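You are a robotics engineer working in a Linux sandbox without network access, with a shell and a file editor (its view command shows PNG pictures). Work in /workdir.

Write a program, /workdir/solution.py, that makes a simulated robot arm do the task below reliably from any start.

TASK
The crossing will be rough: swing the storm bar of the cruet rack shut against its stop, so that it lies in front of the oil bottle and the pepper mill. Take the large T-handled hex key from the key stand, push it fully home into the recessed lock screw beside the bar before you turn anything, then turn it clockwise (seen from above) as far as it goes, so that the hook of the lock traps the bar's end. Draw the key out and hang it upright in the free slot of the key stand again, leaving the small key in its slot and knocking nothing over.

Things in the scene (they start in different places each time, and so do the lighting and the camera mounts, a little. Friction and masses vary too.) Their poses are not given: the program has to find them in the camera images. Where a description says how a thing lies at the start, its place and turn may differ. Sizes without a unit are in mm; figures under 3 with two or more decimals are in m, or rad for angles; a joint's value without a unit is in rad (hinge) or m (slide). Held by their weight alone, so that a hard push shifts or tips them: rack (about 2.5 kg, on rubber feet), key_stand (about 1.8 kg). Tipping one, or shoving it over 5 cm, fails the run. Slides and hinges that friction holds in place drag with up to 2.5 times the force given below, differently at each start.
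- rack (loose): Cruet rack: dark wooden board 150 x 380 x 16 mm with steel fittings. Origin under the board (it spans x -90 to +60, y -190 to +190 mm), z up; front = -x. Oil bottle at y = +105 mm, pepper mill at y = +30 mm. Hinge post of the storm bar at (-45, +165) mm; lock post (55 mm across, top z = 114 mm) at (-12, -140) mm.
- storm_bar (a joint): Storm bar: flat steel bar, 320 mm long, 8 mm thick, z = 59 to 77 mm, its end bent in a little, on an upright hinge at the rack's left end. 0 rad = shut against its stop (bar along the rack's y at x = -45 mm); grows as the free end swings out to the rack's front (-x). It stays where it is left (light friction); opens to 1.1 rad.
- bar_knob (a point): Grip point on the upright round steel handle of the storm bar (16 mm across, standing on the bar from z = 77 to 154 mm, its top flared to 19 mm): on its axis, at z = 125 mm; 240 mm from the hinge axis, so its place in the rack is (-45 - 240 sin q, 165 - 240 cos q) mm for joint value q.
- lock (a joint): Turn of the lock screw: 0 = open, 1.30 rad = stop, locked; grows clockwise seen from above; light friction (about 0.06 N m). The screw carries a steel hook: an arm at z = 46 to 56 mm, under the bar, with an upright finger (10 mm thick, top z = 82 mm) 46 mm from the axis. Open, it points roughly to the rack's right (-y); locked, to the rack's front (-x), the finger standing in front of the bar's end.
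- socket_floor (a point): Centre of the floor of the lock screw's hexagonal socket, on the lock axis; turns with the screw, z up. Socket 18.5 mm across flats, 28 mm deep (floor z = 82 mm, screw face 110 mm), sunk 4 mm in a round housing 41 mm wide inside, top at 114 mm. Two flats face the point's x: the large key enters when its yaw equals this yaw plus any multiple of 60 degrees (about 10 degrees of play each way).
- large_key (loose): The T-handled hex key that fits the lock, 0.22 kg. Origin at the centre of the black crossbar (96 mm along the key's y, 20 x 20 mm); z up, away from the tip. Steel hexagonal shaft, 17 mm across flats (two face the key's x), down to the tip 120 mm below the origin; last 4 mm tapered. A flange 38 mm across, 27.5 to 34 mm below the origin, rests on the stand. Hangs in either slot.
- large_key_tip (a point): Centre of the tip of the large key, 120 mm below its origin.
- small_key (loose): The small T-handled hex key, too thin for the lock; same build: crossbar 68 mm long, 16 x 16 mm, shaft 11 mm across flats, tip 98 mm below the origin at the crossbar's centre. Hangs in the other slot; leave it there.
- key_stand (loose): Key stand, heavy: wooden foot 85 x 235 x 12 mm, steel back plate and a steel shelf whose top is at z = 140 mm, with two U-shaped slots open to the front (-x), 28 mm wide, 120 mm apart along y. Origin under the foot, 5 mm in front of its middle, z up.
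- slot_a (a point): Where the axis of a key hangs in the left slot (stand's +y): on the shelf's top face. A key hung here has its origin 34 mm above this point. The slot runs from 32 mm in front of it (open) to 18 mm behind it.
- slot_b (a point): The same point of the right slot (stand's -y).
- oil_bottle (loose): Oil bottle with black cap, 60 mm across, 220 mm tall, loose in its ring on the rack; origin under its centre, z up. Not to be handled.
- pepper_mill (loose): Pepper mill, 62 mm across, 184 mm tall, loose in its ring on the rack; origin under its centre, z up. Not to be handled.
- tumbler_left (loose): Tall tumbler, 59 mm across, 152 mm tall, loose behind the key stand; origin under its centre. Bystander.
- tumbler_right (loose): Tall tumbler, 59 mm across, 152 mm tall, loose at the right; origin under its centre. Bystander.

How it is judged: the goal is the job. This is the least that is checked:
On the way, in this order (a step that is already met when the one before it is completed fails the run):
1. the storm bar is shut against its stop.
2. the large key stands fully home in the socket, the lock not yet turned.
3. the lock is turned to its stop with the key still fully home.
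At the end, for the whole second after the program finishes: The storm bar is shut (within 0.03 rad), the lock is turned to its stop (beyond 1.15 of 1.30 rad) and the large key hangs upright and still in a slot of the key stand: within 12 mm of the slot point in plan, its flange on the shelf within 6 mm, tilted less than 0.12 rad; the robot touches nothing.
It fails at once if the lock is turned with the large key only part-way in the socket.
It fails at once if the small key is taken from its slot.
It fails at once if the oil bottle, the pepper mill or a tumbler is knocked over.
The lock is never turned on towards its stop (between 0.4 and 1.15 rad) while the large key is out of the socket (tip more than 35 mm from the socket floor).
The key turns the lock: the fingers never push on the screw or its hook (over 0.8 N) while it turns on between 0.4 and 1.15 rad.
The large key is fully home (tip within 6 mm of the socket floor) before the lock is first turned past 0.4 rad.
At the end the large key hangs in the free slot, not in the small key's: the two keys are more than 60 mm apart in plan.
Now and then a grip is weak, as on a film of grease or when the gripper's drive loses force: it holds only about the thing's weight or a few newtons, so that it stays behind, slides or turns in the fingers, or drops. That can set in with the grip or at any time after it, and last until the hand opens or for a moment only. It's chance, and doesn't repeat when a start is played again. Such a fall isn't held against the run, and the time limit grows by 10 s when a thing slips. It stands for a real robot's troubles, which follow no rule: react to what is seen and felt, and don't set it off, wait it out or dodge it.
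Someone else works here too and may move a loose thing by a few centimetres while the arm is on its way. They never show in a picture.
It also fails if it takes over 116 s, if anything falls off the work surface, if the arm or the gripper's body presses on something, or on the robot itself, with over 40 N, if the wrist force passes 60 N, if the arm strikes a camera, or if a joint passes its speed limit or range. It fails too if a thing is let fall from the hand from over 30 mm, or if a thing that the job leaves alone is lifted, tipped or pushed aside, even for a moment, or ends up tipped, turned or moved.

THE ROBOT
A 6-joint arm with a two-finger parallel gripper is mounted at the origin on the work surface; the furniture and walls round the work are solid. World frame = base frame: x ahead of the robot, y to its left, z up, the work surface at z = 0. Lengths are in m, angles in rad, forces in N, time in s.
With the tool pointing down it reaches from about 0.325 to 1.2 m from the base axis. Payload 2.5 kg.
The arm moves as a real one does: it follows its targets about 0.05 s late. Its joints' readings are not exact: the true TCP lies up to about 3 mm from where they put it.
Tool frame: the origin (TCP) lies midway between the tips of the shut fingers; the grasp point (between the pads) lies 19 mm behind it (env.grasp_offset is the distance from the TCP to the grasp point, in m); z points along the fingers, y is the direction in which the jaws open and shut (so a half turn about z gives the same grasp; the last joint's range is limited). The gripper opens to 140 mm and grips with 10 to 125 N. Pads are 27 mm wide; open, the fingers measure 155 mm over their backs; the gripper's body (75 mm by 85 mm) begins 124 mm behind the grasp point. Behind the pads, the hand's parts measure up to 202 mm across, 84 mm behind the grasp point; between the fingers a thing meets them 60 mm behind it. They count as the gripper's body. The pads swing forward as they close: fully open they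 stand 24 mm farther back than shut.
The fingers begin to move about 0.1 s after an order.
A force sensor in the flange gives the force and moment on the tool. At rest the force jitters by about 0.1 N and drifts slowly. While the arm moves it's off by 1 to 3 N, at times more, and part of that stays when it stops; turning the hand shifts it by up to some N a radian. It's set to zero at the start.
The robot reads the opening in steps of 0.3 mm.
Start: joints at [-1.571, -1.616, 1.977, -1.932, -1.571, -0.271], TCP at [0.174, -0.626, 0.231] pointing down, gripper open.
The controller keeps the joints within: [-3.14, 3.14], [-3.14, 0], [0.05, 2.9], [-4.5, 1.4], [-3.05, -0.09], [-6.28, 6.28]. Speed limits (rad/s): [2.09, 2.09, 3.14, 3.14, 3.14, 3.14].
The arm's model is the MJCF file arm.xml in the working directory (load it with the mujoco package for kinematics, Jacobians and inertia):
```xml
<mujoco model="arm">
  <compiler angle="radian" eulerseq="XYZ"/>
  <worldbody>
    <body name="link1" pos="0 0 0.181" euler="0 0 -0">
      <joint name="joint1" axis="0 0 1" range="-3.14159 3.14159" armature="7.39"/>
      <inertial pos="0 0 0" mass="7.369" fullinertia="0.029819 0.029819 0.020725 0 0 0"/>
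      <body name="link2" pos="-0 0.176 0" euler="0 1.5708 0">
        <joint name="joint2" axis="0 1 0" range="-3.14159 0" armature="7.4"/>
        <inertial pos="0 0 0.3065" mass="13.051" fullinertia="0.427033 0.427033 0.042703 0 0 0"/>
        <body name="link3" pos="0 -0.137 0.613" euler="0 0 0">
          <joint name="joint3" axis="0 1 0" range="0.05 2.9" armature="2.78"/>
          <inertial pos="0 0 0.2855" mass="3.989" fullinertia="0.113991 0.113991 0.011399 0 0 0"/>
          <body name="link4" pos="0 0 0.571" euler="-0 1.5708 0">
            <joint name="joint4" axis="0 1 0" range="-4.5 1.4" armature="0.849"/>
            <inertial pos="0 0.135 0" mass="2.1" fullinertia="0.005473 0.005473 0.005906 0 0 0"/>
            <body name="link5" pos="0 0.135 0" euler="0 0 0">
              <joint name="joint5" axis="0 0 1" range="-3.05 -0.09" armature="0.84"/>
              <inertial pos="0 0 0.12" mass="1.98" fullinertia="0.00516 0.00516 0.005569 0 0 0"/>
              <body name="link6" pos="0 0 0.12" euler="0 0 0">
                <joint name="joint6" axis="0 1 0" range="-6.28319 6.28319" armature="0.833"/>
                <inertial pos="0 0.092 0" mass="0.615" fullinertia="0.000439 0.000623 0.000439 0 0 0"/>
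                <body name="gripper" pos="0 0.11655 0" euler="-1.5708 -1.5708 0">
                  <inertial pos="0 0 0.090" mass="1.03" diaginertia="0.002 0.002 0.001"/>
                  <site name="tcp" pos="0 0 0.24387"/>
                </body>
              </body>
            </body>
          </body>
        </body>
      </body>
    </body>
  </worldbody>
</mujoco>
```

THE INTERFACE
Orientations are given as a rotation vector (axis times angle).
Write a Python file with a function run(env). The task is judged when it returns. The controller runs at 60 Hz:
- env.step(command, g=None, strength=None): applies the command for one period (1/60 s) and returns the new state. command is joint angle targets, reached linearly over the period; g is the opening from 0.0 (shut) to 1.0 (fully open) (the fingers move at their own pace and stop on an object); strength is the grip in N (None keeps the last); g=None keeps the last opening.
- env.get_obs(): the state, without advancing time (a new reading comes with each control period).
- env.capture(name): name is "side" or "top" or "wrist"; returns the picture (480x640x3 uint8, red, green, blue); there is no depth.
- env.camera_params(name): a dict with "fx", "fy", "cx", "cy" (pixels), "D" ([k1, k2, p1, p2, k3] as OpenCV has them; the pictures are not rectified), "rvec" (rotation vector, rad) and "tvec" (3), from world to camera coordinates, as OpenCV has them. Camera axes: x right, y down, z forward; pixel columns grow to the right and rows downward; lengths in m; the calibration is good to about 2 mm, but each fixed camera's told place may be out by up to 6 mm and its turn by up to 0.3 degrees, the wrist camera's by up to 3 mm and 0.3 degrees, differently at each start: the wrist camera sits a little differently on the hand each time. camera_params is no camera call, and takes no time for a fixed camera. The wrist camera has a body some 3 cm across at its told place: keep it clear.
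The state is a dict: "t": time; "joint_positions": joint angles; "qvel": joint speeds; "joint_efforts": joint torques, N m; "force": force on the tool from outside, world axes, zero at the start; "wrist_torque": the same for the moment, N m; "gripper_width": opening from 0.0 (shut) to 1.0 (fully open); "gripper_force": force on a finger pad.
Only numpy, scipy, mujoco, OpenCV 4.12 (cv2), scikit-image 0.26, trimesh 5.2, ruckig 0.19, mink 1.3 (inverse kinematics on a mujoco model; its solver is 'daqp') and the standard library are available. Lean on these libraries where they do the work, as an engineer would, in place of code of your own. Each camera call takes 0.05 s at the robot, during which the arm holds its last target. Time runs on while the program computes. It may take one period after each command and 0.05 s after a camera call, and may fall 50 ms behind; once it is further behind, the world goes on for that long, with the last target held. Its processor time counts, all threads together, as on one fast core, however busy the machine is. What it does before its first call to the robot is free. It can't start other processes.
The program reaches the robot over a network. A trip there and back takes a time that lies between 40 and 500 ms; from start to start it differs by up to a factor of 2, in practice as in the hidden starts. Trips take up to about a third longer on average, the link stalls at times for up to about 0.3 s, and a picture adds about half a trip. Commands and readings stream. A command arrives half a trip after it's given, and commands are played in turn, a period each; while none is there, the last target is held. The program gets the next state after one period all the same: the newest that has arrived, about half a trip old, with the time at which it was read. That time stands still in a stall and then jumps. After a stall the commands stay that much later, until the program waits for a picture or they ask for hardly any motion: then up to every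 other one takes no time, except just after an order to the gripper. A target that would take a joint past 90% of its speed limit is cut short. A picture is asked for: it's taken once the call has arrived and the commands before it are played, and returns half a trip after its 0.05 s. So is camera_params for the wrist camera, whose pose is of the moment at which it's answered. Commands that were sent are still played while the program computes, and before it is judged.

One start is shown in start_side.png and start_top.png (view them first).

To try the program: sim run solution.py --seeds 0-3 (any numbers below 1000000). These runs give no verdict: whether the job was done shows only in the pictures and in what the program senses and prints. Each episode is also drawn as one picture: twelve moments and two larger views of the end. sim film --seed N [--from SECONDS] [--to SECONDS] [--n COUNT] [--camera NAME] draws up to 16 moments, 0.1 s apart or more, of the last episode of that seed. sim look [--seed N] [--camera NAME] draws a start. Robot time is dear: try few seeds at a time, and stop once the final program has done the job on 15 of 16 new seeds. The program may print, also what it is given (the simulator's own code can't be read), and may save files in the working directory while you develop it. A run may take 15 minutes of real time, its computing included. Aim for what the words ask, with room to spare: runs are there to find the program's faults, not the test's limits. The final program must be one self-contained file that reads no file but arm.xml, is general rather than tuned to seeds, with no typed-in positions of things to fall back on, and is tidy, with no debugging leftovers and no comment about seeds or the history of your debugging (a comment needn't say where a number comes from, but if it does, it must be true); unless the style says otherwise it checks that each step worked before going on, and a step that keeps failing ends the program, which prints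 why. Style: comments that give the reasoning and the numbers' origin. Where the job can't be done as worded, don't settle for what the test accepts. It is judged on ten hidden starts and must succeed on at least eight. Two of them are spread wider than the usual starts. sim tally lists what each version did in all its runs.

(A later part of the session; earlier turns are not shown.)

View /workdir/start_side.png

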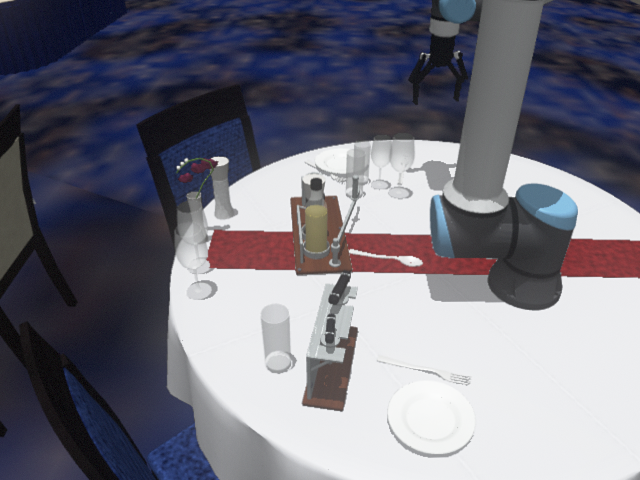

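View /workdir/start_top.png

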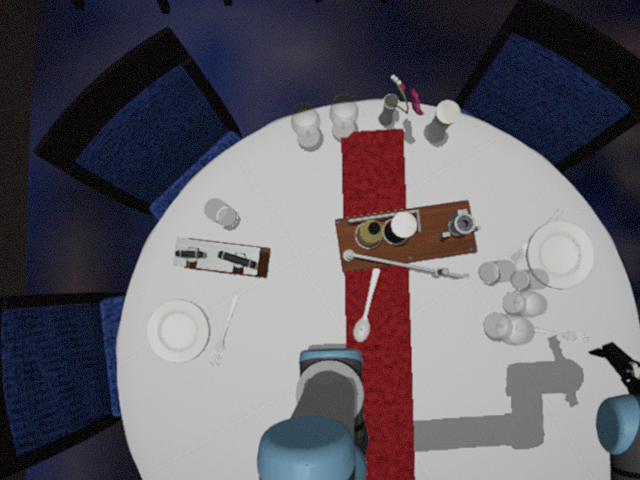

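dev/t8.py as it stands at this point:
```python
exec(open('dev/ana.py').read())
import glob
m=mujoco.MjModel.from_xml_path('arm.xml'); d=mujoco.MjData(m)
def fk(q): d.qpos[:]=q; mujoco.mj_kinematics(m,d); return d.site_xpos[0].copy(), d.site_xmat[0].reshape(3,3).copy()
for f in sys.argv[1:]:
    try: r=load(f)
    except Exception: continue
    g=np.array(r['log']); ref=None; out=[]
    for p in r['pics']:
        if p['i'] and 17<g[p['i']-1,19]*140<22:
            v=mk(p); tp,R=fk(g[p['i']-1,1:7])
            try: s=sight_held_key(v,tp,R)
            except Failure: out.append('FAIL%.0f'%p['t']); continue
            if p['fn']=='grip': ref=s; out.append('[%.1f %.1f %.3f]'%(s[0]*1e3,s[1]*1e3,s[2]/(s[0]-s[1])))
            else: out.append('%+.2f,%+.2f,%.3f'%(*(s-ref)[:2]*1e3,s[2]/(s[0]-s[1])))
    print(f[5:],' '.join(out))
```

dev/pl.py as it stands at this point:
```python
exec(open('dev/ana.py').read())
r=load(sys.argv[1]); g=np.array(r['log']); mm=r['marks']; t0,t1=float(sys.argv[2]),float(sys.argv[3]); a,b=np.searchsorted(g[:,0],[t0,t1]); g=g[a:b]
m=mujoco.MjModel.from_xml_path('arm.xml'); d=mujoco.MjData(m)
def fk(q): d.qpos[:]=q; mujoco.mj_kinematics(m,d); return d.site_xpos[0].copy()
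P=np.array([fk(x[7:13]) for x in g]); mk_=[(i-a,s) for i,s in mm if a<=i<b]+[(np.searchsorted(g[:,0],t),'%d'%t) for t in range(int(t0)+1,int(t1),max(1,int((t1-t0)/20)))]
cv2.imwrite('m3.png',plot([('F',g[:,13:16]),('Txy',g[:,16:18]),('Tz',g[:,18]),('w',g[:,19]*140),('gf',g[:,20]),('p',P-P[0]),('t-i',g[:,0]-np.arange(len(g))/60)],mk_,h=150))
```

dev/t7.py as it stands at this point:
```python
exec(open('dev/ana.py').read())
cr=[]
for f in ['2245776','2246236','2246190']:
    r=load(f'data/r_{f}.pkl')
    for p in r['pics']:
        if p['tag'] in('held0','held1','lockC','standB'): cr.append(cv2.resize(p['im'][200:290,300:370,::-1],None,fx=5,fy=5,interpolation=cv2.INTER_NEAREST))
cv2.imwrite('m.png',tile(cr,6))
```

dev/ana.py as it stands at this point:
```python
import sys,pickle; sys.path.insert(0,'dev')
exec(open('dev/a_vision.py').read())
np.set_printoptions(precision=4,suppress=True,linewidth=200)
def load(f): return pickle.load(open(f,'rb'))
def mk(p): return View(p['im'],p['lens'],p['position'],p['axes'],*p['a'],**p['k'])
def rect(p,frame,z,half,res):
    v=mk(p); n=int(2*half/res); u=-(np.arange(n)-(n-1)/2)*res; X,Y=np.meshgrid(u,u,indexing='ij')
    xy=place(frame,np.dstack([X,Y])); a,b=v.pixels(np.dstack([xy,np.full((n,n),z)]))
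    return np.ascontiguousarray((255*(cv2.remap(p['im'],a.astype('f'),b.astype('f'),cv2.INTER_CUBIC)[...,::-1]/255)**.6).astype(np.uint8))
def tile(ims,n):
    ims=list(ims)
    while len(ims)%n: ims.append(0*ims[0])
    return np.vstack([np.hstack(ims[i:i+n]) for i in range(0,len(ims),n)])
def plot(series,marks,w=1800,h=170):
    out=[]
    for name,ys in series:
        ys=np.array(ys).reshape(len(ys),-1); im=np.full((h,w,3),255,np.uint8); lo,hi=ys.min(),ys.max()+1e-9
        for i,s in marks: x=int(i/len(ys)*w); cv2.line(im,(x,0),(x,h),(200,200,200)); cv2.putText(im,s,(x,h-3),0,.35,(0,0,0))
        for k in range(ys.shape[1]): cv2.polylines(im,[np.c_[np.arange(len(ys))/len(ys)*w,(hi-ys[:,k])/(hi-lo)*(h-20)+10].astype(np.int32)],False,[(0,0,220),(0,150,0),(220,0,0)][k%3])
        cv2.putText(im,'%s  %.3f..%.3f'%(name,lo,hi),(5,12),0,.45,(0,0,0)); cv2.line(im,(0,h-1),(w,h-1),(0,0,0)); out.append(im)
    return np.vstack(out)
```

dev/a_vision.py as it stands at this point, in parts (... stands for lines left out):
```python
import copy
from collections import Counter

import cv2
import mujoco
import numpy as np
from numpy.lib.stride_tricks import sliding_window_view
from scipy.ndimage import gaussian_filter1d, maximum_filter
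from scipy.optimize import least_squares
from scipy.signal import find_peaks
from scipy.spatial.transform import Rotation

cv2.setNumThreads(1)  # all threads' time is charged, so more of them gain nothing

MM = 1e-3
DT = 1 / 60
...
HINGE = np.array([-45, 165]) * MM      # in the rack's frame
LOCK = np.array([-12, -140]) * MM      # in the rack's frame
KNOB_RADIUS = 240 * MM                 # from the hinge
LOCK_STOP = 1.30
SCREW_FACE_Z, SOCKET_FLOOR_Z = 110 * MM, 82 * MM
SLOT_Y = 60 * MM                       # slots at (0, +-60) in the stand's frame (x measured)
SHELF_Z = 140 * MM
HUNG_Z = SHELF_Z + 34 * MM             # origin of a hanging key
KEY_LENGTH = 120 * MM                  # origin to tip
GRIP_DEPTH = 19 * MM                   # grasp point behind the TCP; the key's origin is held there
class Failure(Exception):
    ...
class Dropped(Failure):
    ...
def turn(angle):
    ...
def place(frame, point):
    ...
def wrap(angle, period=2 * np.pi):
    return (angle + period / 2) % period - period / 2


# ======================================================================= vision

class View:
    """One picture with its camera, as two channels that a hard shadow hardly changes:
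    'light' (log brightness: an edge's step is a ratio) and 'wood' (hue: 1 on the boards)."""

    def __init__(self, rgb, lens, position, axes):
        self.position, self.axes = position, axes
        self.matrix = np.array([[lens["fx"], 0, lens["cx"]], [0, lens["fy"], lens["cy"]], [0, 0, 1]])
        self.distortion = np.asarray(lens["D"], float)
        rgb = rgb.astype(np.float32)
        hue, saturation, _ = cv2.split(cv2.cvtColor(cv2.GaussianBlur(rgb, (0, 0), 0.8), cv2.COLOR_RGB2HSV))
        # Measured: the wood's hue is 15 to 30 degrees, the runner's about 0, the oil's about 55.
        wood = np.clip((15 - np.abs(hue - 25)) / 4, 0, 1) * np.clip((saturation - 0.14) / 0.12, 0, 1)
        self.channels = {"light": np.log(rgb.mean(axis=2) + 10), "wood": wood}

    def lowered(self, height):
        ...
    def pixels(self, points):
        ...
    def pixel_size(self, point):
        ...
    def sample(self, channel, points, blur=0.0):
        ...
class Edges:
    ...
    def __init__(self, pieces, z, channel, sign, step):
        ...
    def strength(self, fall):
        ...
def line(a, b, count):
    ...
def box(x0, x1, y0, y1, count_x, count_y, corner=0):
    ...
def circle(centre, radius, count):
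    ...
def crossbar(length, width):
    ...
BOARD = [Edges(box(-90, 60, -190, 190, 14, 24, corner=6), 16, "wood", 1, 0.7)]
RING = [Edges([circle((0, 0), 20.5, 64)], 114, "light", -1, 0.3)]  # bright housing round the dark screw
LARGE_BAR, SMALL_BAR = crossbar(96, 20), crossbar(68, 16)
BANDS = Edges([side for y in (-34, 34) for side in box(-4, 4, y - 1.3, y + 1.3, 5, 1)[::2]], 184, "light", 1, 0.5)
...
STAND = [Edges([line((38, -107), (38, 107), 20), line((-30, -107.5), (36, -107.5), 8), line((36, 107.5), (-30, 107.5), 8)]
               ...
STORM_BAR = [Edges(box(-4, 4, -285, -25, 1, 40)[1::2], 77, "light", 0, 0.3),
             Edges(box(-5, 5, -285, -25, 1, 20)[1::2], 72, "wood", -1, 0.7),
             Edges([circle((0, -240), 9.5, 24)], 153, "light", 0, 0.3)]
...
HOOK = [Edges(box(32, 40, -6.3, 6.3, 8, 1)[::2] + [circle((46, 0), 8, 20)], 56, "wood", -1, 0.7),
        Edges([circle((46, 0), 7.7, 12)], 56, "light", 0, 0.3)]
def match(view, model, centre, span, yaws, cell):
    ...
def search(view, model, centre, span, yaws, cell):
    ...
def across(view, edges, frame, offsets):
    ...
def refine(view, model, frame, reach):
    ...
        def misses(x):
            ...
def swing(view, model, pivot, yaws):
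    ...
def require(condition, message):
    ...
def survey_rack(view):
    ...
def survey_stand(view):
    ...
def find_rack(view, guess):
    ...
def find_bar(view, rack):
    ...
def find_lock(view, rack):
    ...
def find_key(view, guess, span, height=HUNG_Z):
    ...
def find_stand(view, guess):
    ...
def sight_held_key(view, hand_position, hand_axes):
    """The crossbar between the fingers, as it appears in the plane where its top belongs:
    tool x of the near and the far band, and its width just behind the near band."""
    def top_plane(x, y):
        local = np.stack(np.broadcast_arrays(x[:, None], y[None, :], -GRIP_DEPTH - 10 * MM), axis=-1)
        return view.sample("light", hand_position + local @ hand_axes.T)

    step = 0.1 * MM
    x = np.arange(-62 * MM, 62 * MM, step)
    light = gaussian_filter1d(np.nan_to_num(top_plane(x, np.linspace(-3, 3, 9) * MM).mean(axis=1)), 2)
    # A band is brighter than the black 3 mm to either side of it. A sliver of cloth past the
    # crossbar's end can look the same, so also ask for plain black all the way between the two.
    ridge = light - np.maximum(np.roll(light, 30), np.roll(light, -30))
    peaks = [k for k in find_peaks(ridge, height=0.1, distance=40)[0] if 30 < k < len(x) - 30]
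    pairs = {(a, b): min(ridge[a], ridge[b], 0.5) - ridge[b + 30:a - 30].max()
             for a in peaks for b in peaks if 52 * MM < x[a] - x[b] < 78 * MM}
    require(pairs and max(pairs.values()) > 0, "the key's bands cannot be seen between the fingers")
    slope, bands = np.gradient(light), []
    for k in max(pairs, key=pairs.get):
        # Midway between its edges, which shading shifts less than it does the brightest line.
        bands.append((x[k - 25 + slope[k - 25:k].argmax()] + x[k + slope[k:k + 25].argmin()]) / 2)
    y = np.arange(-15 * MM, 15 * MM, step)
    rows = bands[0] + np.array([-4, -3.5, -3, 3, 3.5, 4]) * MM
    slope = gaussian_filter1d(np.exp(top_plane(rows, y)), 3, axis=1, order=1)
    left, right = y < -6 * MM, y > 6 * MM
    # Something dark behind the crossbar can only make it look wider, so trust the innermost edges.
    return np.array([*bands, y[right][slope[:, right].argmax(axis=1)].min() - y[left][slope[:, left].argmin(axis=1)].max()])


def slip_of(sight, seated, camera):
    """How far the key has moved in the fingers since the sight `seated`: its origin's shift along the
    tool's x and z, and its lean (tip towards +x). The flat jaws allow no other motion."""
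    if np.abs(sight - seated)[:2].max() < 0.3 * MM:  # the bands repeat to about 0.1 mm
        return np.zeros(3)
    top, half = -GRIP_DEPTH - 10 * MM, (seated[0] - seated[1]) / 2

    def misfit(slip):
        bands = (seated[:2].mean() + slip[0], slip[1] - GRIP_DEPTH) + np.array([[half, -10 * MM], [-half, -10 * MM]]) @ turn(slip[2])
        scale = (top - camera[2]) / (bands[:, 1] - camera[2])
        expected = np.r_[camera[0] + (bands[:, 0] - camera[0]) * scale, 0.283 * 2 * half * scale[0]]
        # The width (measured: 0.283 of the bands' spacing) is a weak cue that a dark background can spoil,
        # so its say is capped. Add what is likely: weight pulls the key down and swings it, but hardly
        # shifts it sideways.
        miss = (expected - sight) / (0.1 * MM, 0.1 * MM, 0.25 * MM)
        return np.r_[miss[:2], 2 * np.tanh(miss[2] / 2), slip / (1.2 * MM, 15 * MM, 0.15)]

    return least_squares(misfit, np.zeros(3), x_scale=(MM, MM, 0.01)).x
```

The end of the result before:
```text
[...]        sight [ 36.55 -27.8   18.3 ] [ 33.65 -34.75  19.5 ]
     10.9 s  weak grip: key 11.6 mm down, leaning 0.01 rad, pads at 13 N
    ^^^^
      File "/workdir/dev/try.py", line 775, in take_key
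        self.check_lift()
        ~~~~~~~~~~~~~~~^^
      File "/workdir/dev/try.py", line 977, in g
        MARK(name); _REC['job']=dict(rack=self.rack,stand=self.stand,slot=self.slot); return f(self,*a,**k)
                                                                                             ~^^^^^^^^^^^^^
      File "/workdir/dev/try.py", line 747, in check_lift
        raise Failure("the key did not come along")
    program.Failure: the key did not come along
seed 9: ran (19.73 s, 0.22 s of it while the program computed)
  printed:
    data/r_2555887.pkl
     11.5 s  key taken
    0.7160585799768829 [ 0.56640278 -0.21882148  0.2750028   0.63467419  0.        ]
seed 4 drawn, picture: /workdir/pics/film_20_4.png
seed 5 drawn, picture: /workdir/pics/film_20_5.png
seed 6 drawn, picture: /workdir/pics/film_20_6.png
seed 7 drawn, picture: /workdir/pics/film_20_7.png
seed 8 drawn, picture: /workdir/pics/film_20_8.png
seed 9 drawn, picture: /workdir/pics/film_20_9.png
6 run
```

```bash
cd /workdir; cat > dev/t9.py <<'E'
exec(open('dev/ana.py').read())
ims=[]
for f in sys.argv[1:]:
    r=load(f'data/r_{f}.pkl'); ps=[p for p in r['pics'] if p['tag']=='fallen']; ims+=[ps[k]['im'][...,::-1] for k in (0,2)]
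cv2.imwrite('m.png',cv2.resize(tile(ims,4),None,fx=.8,fy=.8,interpolation=cv2.INTER_AREA))
E
python dev/t9.py 2551548 2551561 2551621 2551615 2555887;  python dev/pl.py data/r_2555856.pkl 8 13
```

View /workdir/m.png

View /workdir/m3.png

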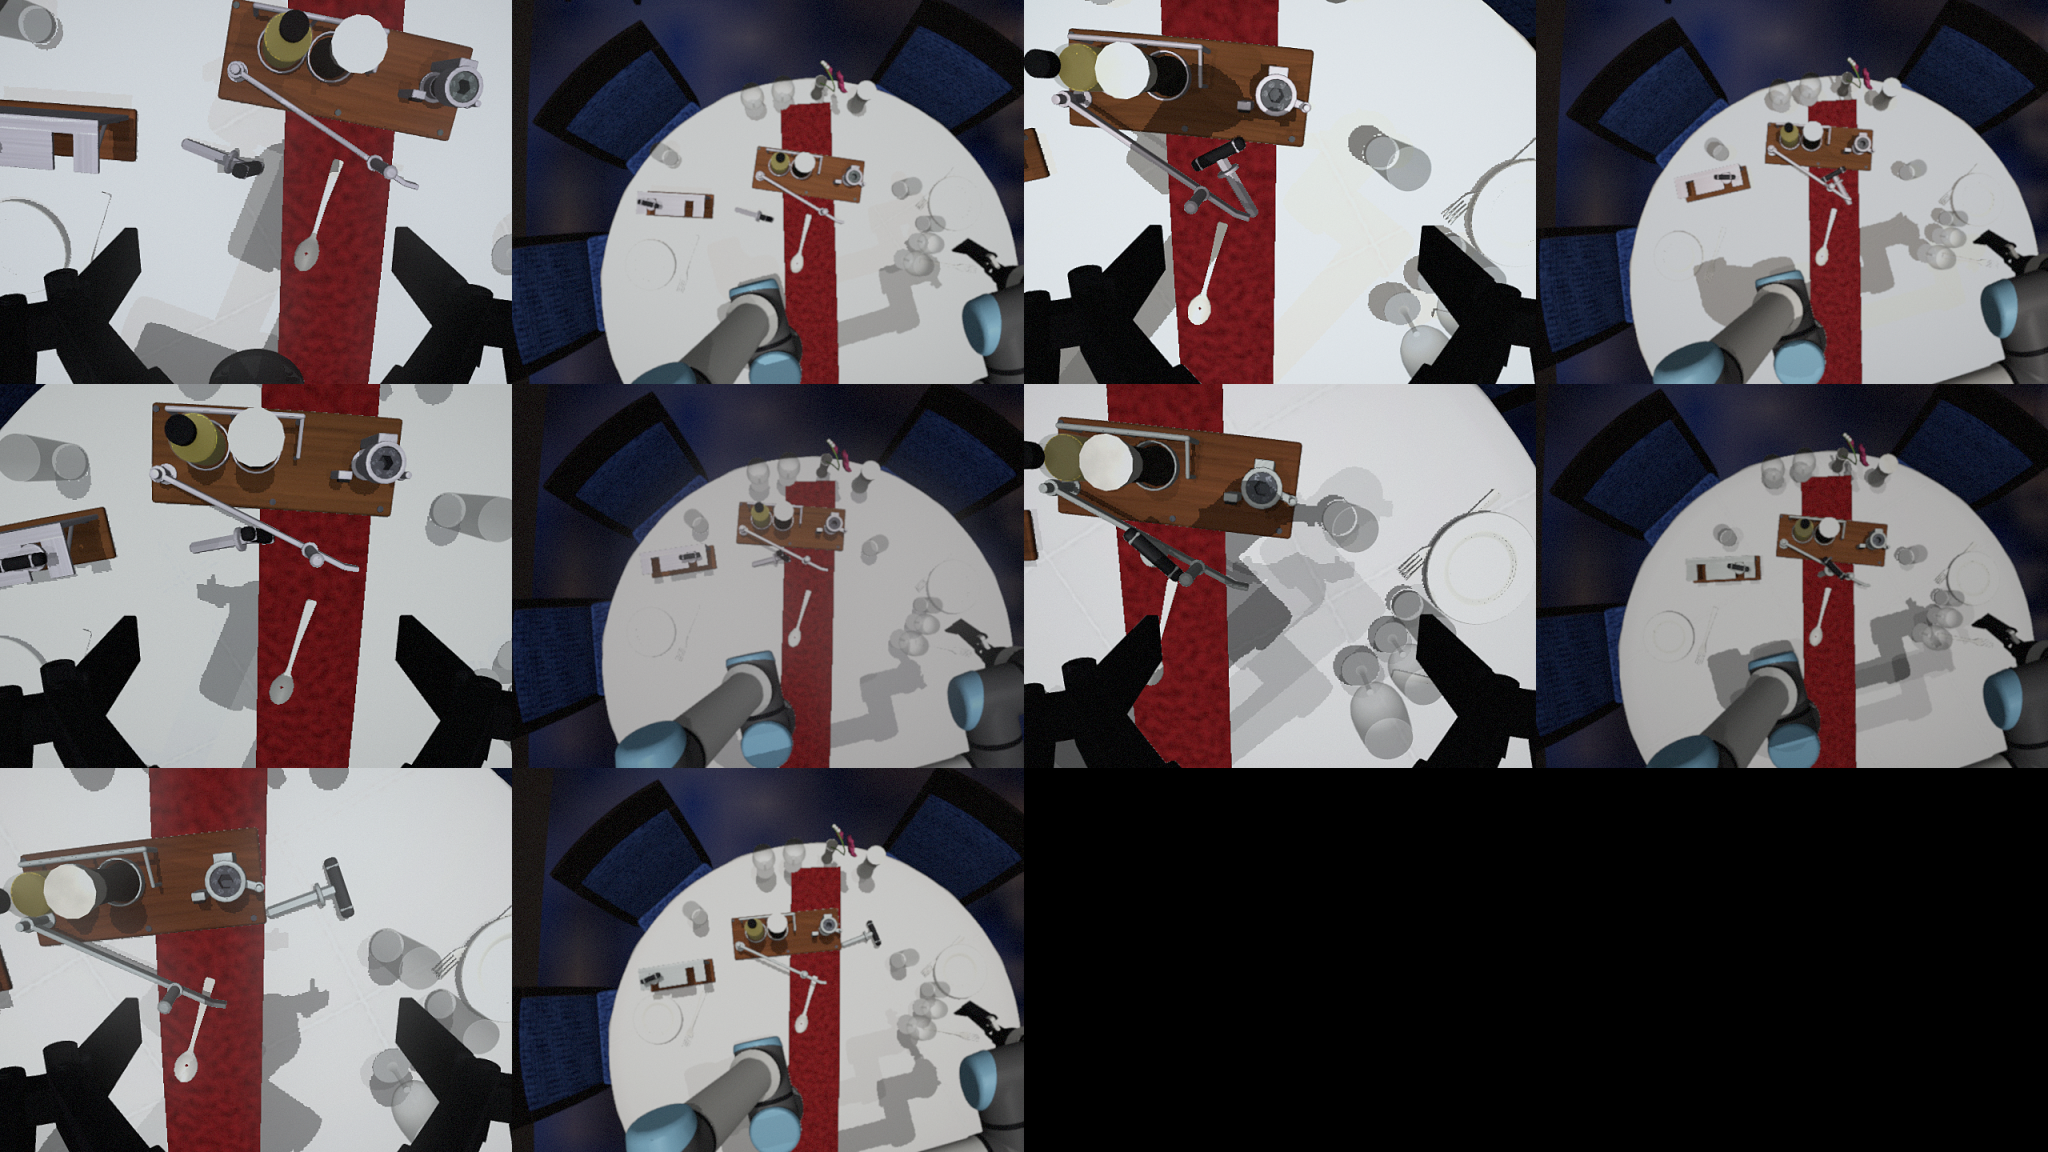

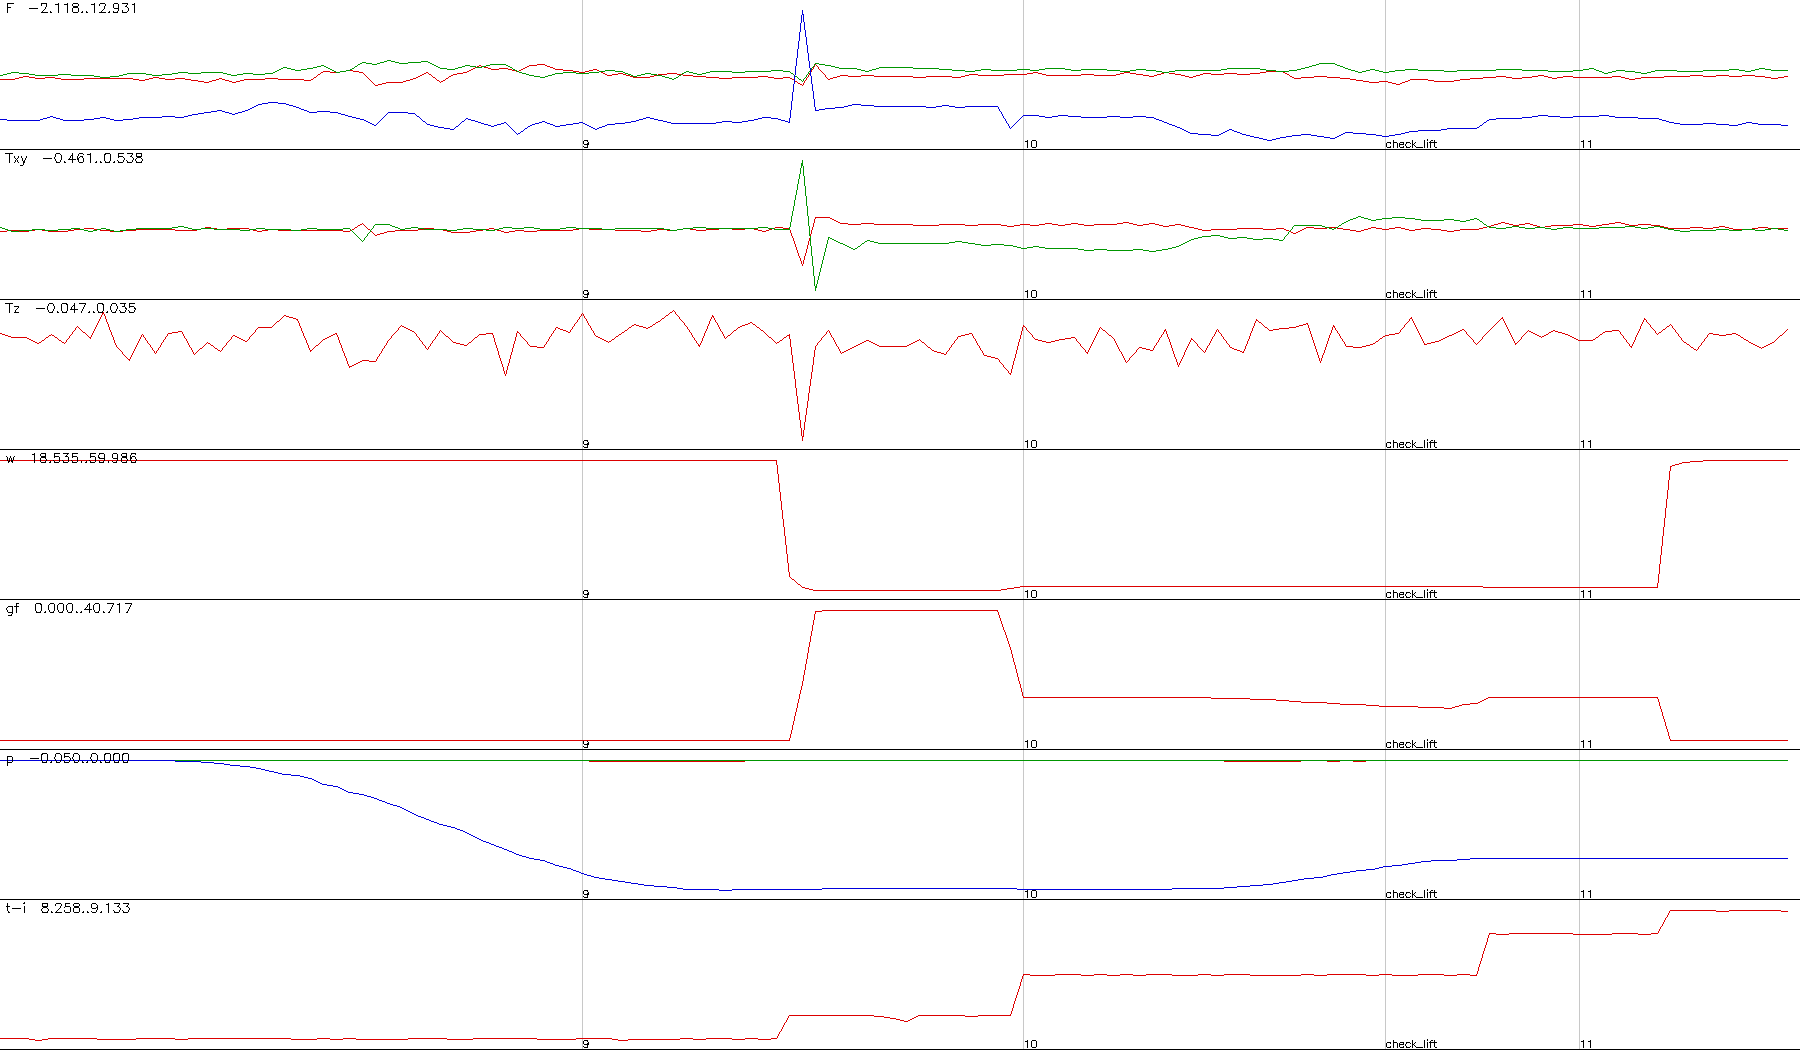

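```bash
cd /workdir; python - <<'E'
s=open('dev/a_vision.py').read()
a=s.index("    left, right = y < -6"); b=s.index("def slip_of")
s=s[:a]+'''    sides = []
    for side in (-1, 1):
        rise = np.where(side * y > 6 * MM, side * slope, 0)
        # Something dark behind the crossbar makes it look wider, so take the innermost clear edge.
        clear = rise.max(axis=1) >= 0.6 * rise.max()
        sides.append(np.abs(y[rise.argmax(axis=1)])[clear].min(initial=15 * MM))
    return np.array([*bands, sum(sides)])


'''+s[b:]
s=s.replace('''hue, saturation, _ = cv2''','''hue, saturation, value = cv2''').replace('''+ 10), "wood": wood}''','''+ 10), "wood": wood, "value": np.log(value + 10)}''')
s=s.replace('''as two channels that a hard shadow hardly changes:
    'light' (log brightness: an edge's step is a ratio) and 'wood' (hue: 1 on the boards)."""''','''as channels that a hard shadow hardly changes: 'light' (log
    brightness: an edge's step is a ratio), 'value' (the same of the brightest colour, in which the
    red runner is bright too) and 'wood' (by hue: 1 on the boards)."""''')
s+='''
def unit(vectors):
    return vectors / np.linalg.norm(vectors, axis=-1, keepdims=True)


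def key_evidence(views, origins, axes, blur):
    """For many poses of the large key at once: how much of its outline the views show, 0 to 1, as the
    crossbar's share and the shaft's. Both count as rods, whose outline follows from the line of sight."""
    def rod(view, channel, axis, stations, radius, ends):
        """The rise in brightness outwards across the rod's sides and across its ends."""
        sight = unit(origins - view.position)
        side = unit(np.cross(axis, sight))
        along = np.cross(sight, side)  # the axis as the camera sees it
        overhang = 0.8 * radius * np.abs((axis * sight).sum(axis=1, keepdims=True))
        edges = [(origins + station * axis + sign * radius * side, sign * side) for station in stations for sign in (-1, 1)]
        edges += [(origins + end * axis + np.sign(end) * overhang * along + shift * side, np.sign(end) * along)
                  for end in ends for shift in (-4 * MM, 0, 4 * MM)]
        points, normals = (np.stack(part, axis=1) for part in zip(*edges))
        return np.nan_to_num(view.sample(channel, points + blur * normals) - view.sample(channel, points - blur * normals))

    bar = shaft = 0
    for view in views:
        rise = rod(view, "value", axes[:, :, 1], np.array([-40, -27, -18, 18, 27, 40]) * MM, 10.5 * MM, (-48 * MM, 48 * MM))
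        bar += np.tanh(np.maximum(rise, 0) / 1.2).mean(axis=1)
        rise = np.hstack([rod(view, "light", -axes[:, :, 2], np.arange(44, 115, 10) * MM, 9 * MM, (KEY_LENGTH,)),
                          rod(view, "light", -axes[:, :, 2], np.array([30, 32]) * MM, 19 * MM, ())])
        shaft += np.tanh(np.abs(rise) / 0.4).mean(axis=1)
    return bar / len(views), shaft / len(views)


def fit_loose_key(views, origin, axes, spread, rng):
    """Improve a pose by the cross-entropy method: scatter poses about it, keep the best tenth, repeat."""
    best, cover = np.zeros(6), np.diag(np.repeat([spread, 25 * spread], 3) ** 2)  # 25: the crossbar's ends move alike
    for blur in np.linspace(4 * MM, 1.5 * MM, 10):
        trials = rng.multivariate_normal(best, cover, 400)
        origins, turned = origin + trials[:, :3], Rotation.from_rotvec(trials[:, 3:]).as_matrix() @ axes
        scores = sum(key_evidence(views, origins, turned, blur)) / 2 + 30 * np.minimum(lowest_of_key(origins, turned) + 2 * MM, 0)
        elite = trials[np.argsort(scores)[-40:]]
        best, cover = elite.mean(axis=0), 1.3 * np.cov(elite.T) + 0.1 * cover
    return scores.max(), origin + best[:3], Rotation.from_rotvec(best[3:]).as_matrix() @ axes


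def lowest_of_key(origin, axes):
    """Height of the key's lowest point: a crossbar end, the flange's rim or the tip."""
    up = axes[..., 2, 2]
    level = np.sqrt(np.maximum(1 - up ** 2, 0))
    return origin[..., 2] + np.min([-40 * MM * np.abs(axes[..., 2, 1]) - 10 * MM, -31 * MM * up - 19 * MM * level,
                                    -118 * MM * up - 7 * MM * level], axis=0)


def find_loose_key(views, centre, others):
    """Origin and axes of the large key, lying anyhow near `centre`, from views taken at different places.
    `others` are dark things that are not it."""
    rng = np.random.default_rng(0)
    # The crossbar is where all views show something dark and narrow.
    cell = 6 * MM
    grid = np.stack(np.meshgrid(centre[0] + np.arange(-0.24, 0.24, cell), centre[1] + np.arange(-0.3, 0.3, cell),
                                np.arange(0.012, 0.24, cell), indexing="ij"), axis=-1)
    darkness = []
    for view in views:
        hollow = cv2.morphologyEx(view.channels["value"], cv2.MORPH_BLACKHAT, np.ones((33, 33)))
        view.channels["hollow"] = cv2.GaussianBlur(hollow, (0, 0), 3)
        darkness.append(np.nan_to_num(view.sample("hollow", grid.reshape(-1, *grid.shape[2:]))))
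    darkness = gaussian_filter(np.min(darkness, axis=0).reshape(grid.shape[:3]), 1.2)
    for other in others:
        darkness[np.linalg.norm(grid - other, axis=-1) < 45 * MM] = 0
    fits = []
    for _ in range(4):
        spot = grid[np.unravel_index(darkness.argmax(), darkness.shape)]
        darkness[np.linalg.norm((grid - spot) * (1, 1, 0.5), axis=-1) < 40 * MM] = 0
        # First the crossbar alone, then the shaft's direction about it, then everything together.
        origins, axes = spot + rng.normal(0, 10 * MM, (5000, 3)), Rotation.random(5000, random_state=rng).as_matrix()
        k = key_evidence(views, origins, axes, 6 * MM)[0].argmax()
        axes = axes[k] @ Rotation.from_euler("y", rng.uniform(0, 2 * np.pi, (2000, 1))).as_matrix()
        axes = Rotation.from_rotvec(rng.normal(0, 0.12, (2000, 3))).as_matrix() @ axes
        origins = origins[k] + rng.normal(0, 3 * MM, (2000, 3))
        k = (sum(key_evidence(views, origins, axes, 5 * MM)) + 30 * np.minimum(lowest_of_key(origins, axes), 0)).argmax()
        fits.append(fit_loose_key(views, origins[k], axes[k], 6 * MM, rng))
    return max(fits, key=lambda fit: fit[0])

'''
s=s.replace("import gaussian_filter1d,","import gaussian_filter, gaussian_filter1d,")
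open('dev/a_vision.py','w').write(s)
E
cat >> dev/ana.py <<'E'
def draw_key(p,o,R,half=110):
    v=mk(p); im=cv2.resize(p['im'][...,::-1],None,fx=3,fy=3,interpolation=cv2.INTER_CUBIC); px=lambda P:(np.stack(v.pixels(o+np.array(P,float)*MM@R.T),-1)*3+1).astype(np.int32)
    cv2.polylines(im,[px([[0,-48,0],[0,48,0]]),px([[0,0,0],[0,0,-120]]),px([[19*np.cos(a),19*np.sin(a),-31] for a in np.linspace(0,6.3,20)])],False,(0,255,0),1)
    c=px([[0,0,-40]])[0]; return cv2.getRectSubPix(im,(480,480),(float(c[0]),float(c[1])))
E
cat > dev/t10.py <<'E'
exec(open('dev/ana.py').read())
import time
ims=[]
for f in sys.argv[1:]:
    r=load(f'data/r_{f}.pkl'); ps=[p for p in r['pics'] if p['tag']=='fallen'][:2]; vs=[mk(p) for p in ps]; j=r['job']; t=time.process_time()
    sc,o,R=find_loose_key(vs,vs[0].position[:2]-(.084,0),[np.r_[place(j['stand'],(0,-j['slot'])),.174]])
    print(f,round(sc,2),o,'ups',np.degrees(np.arcsin(R[2])).round(1),'low',lowest_of_key(o,R).round(4),time.process_time()-t); ims+=[draw_key(p,o,R) for p in ps]
cv2.imwrite('m.png',tile(ims,4))
E
OMP_NUM_THREADS=1 python dev/t10.py 2551548 2551561 2551621 2551615 2555887; python dev/t8.py data/r_2529*.pkl
```

View /workdir/m.png

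```text
2551548 0.67 [0.4503 0.0137 0.0486] ups [  0.2 -70.5  19.5] low 0.0009 0.456644072
2551561 0.68 [ 0.5823 -0.133   0.0273] ups [-64.5 -24.   -8.2] low 0.0011 0.405264603
2551621 0.55 [ 0.5722 -0.0399  0.0541] ups [14.2 68.9 15.3] low 0.0068 0.426258786
2551615 0.64 [ 0.519  -0.1379  0.1118] ups [23.4 -8.2 65.1] low 0.0019 0.419930715
2555887 0.61 [ 0.6105 -0.3399  0.0216] ups [87.6 -1.1  2.1] low 0.0015 0.4375717419999998
r_2529001.pkl [33.6 -34.1 0.283] +0.00,-0.20,0.281 +0.00,-0.25,0.282 +0.00,-0.25,0.282 +0.00,-0.25,0.318 +0.00,-0.20,0.287 +0.05,-0.25,0.278 +0.05,-0.20,0.282 +0.05,-0.20,0.268 +0.05,-0.20,0.285
r_2529002.pkl [33.8 -34.5 0.284] +0.00,+0.00,0.284 +0.05,+0.00,0.284 +0.05,+0.00,0.288 +0.05,+0.00,0.285 +0.05,+0.00,0.326 +0.05,+0.00,0.276 +0.05,+0.00,0.284 +0.05,+0.00,0.291 +0.05,+0.00,0.284 +1.30,-4.15,0.248 +1.25,-4.10,0.266
```

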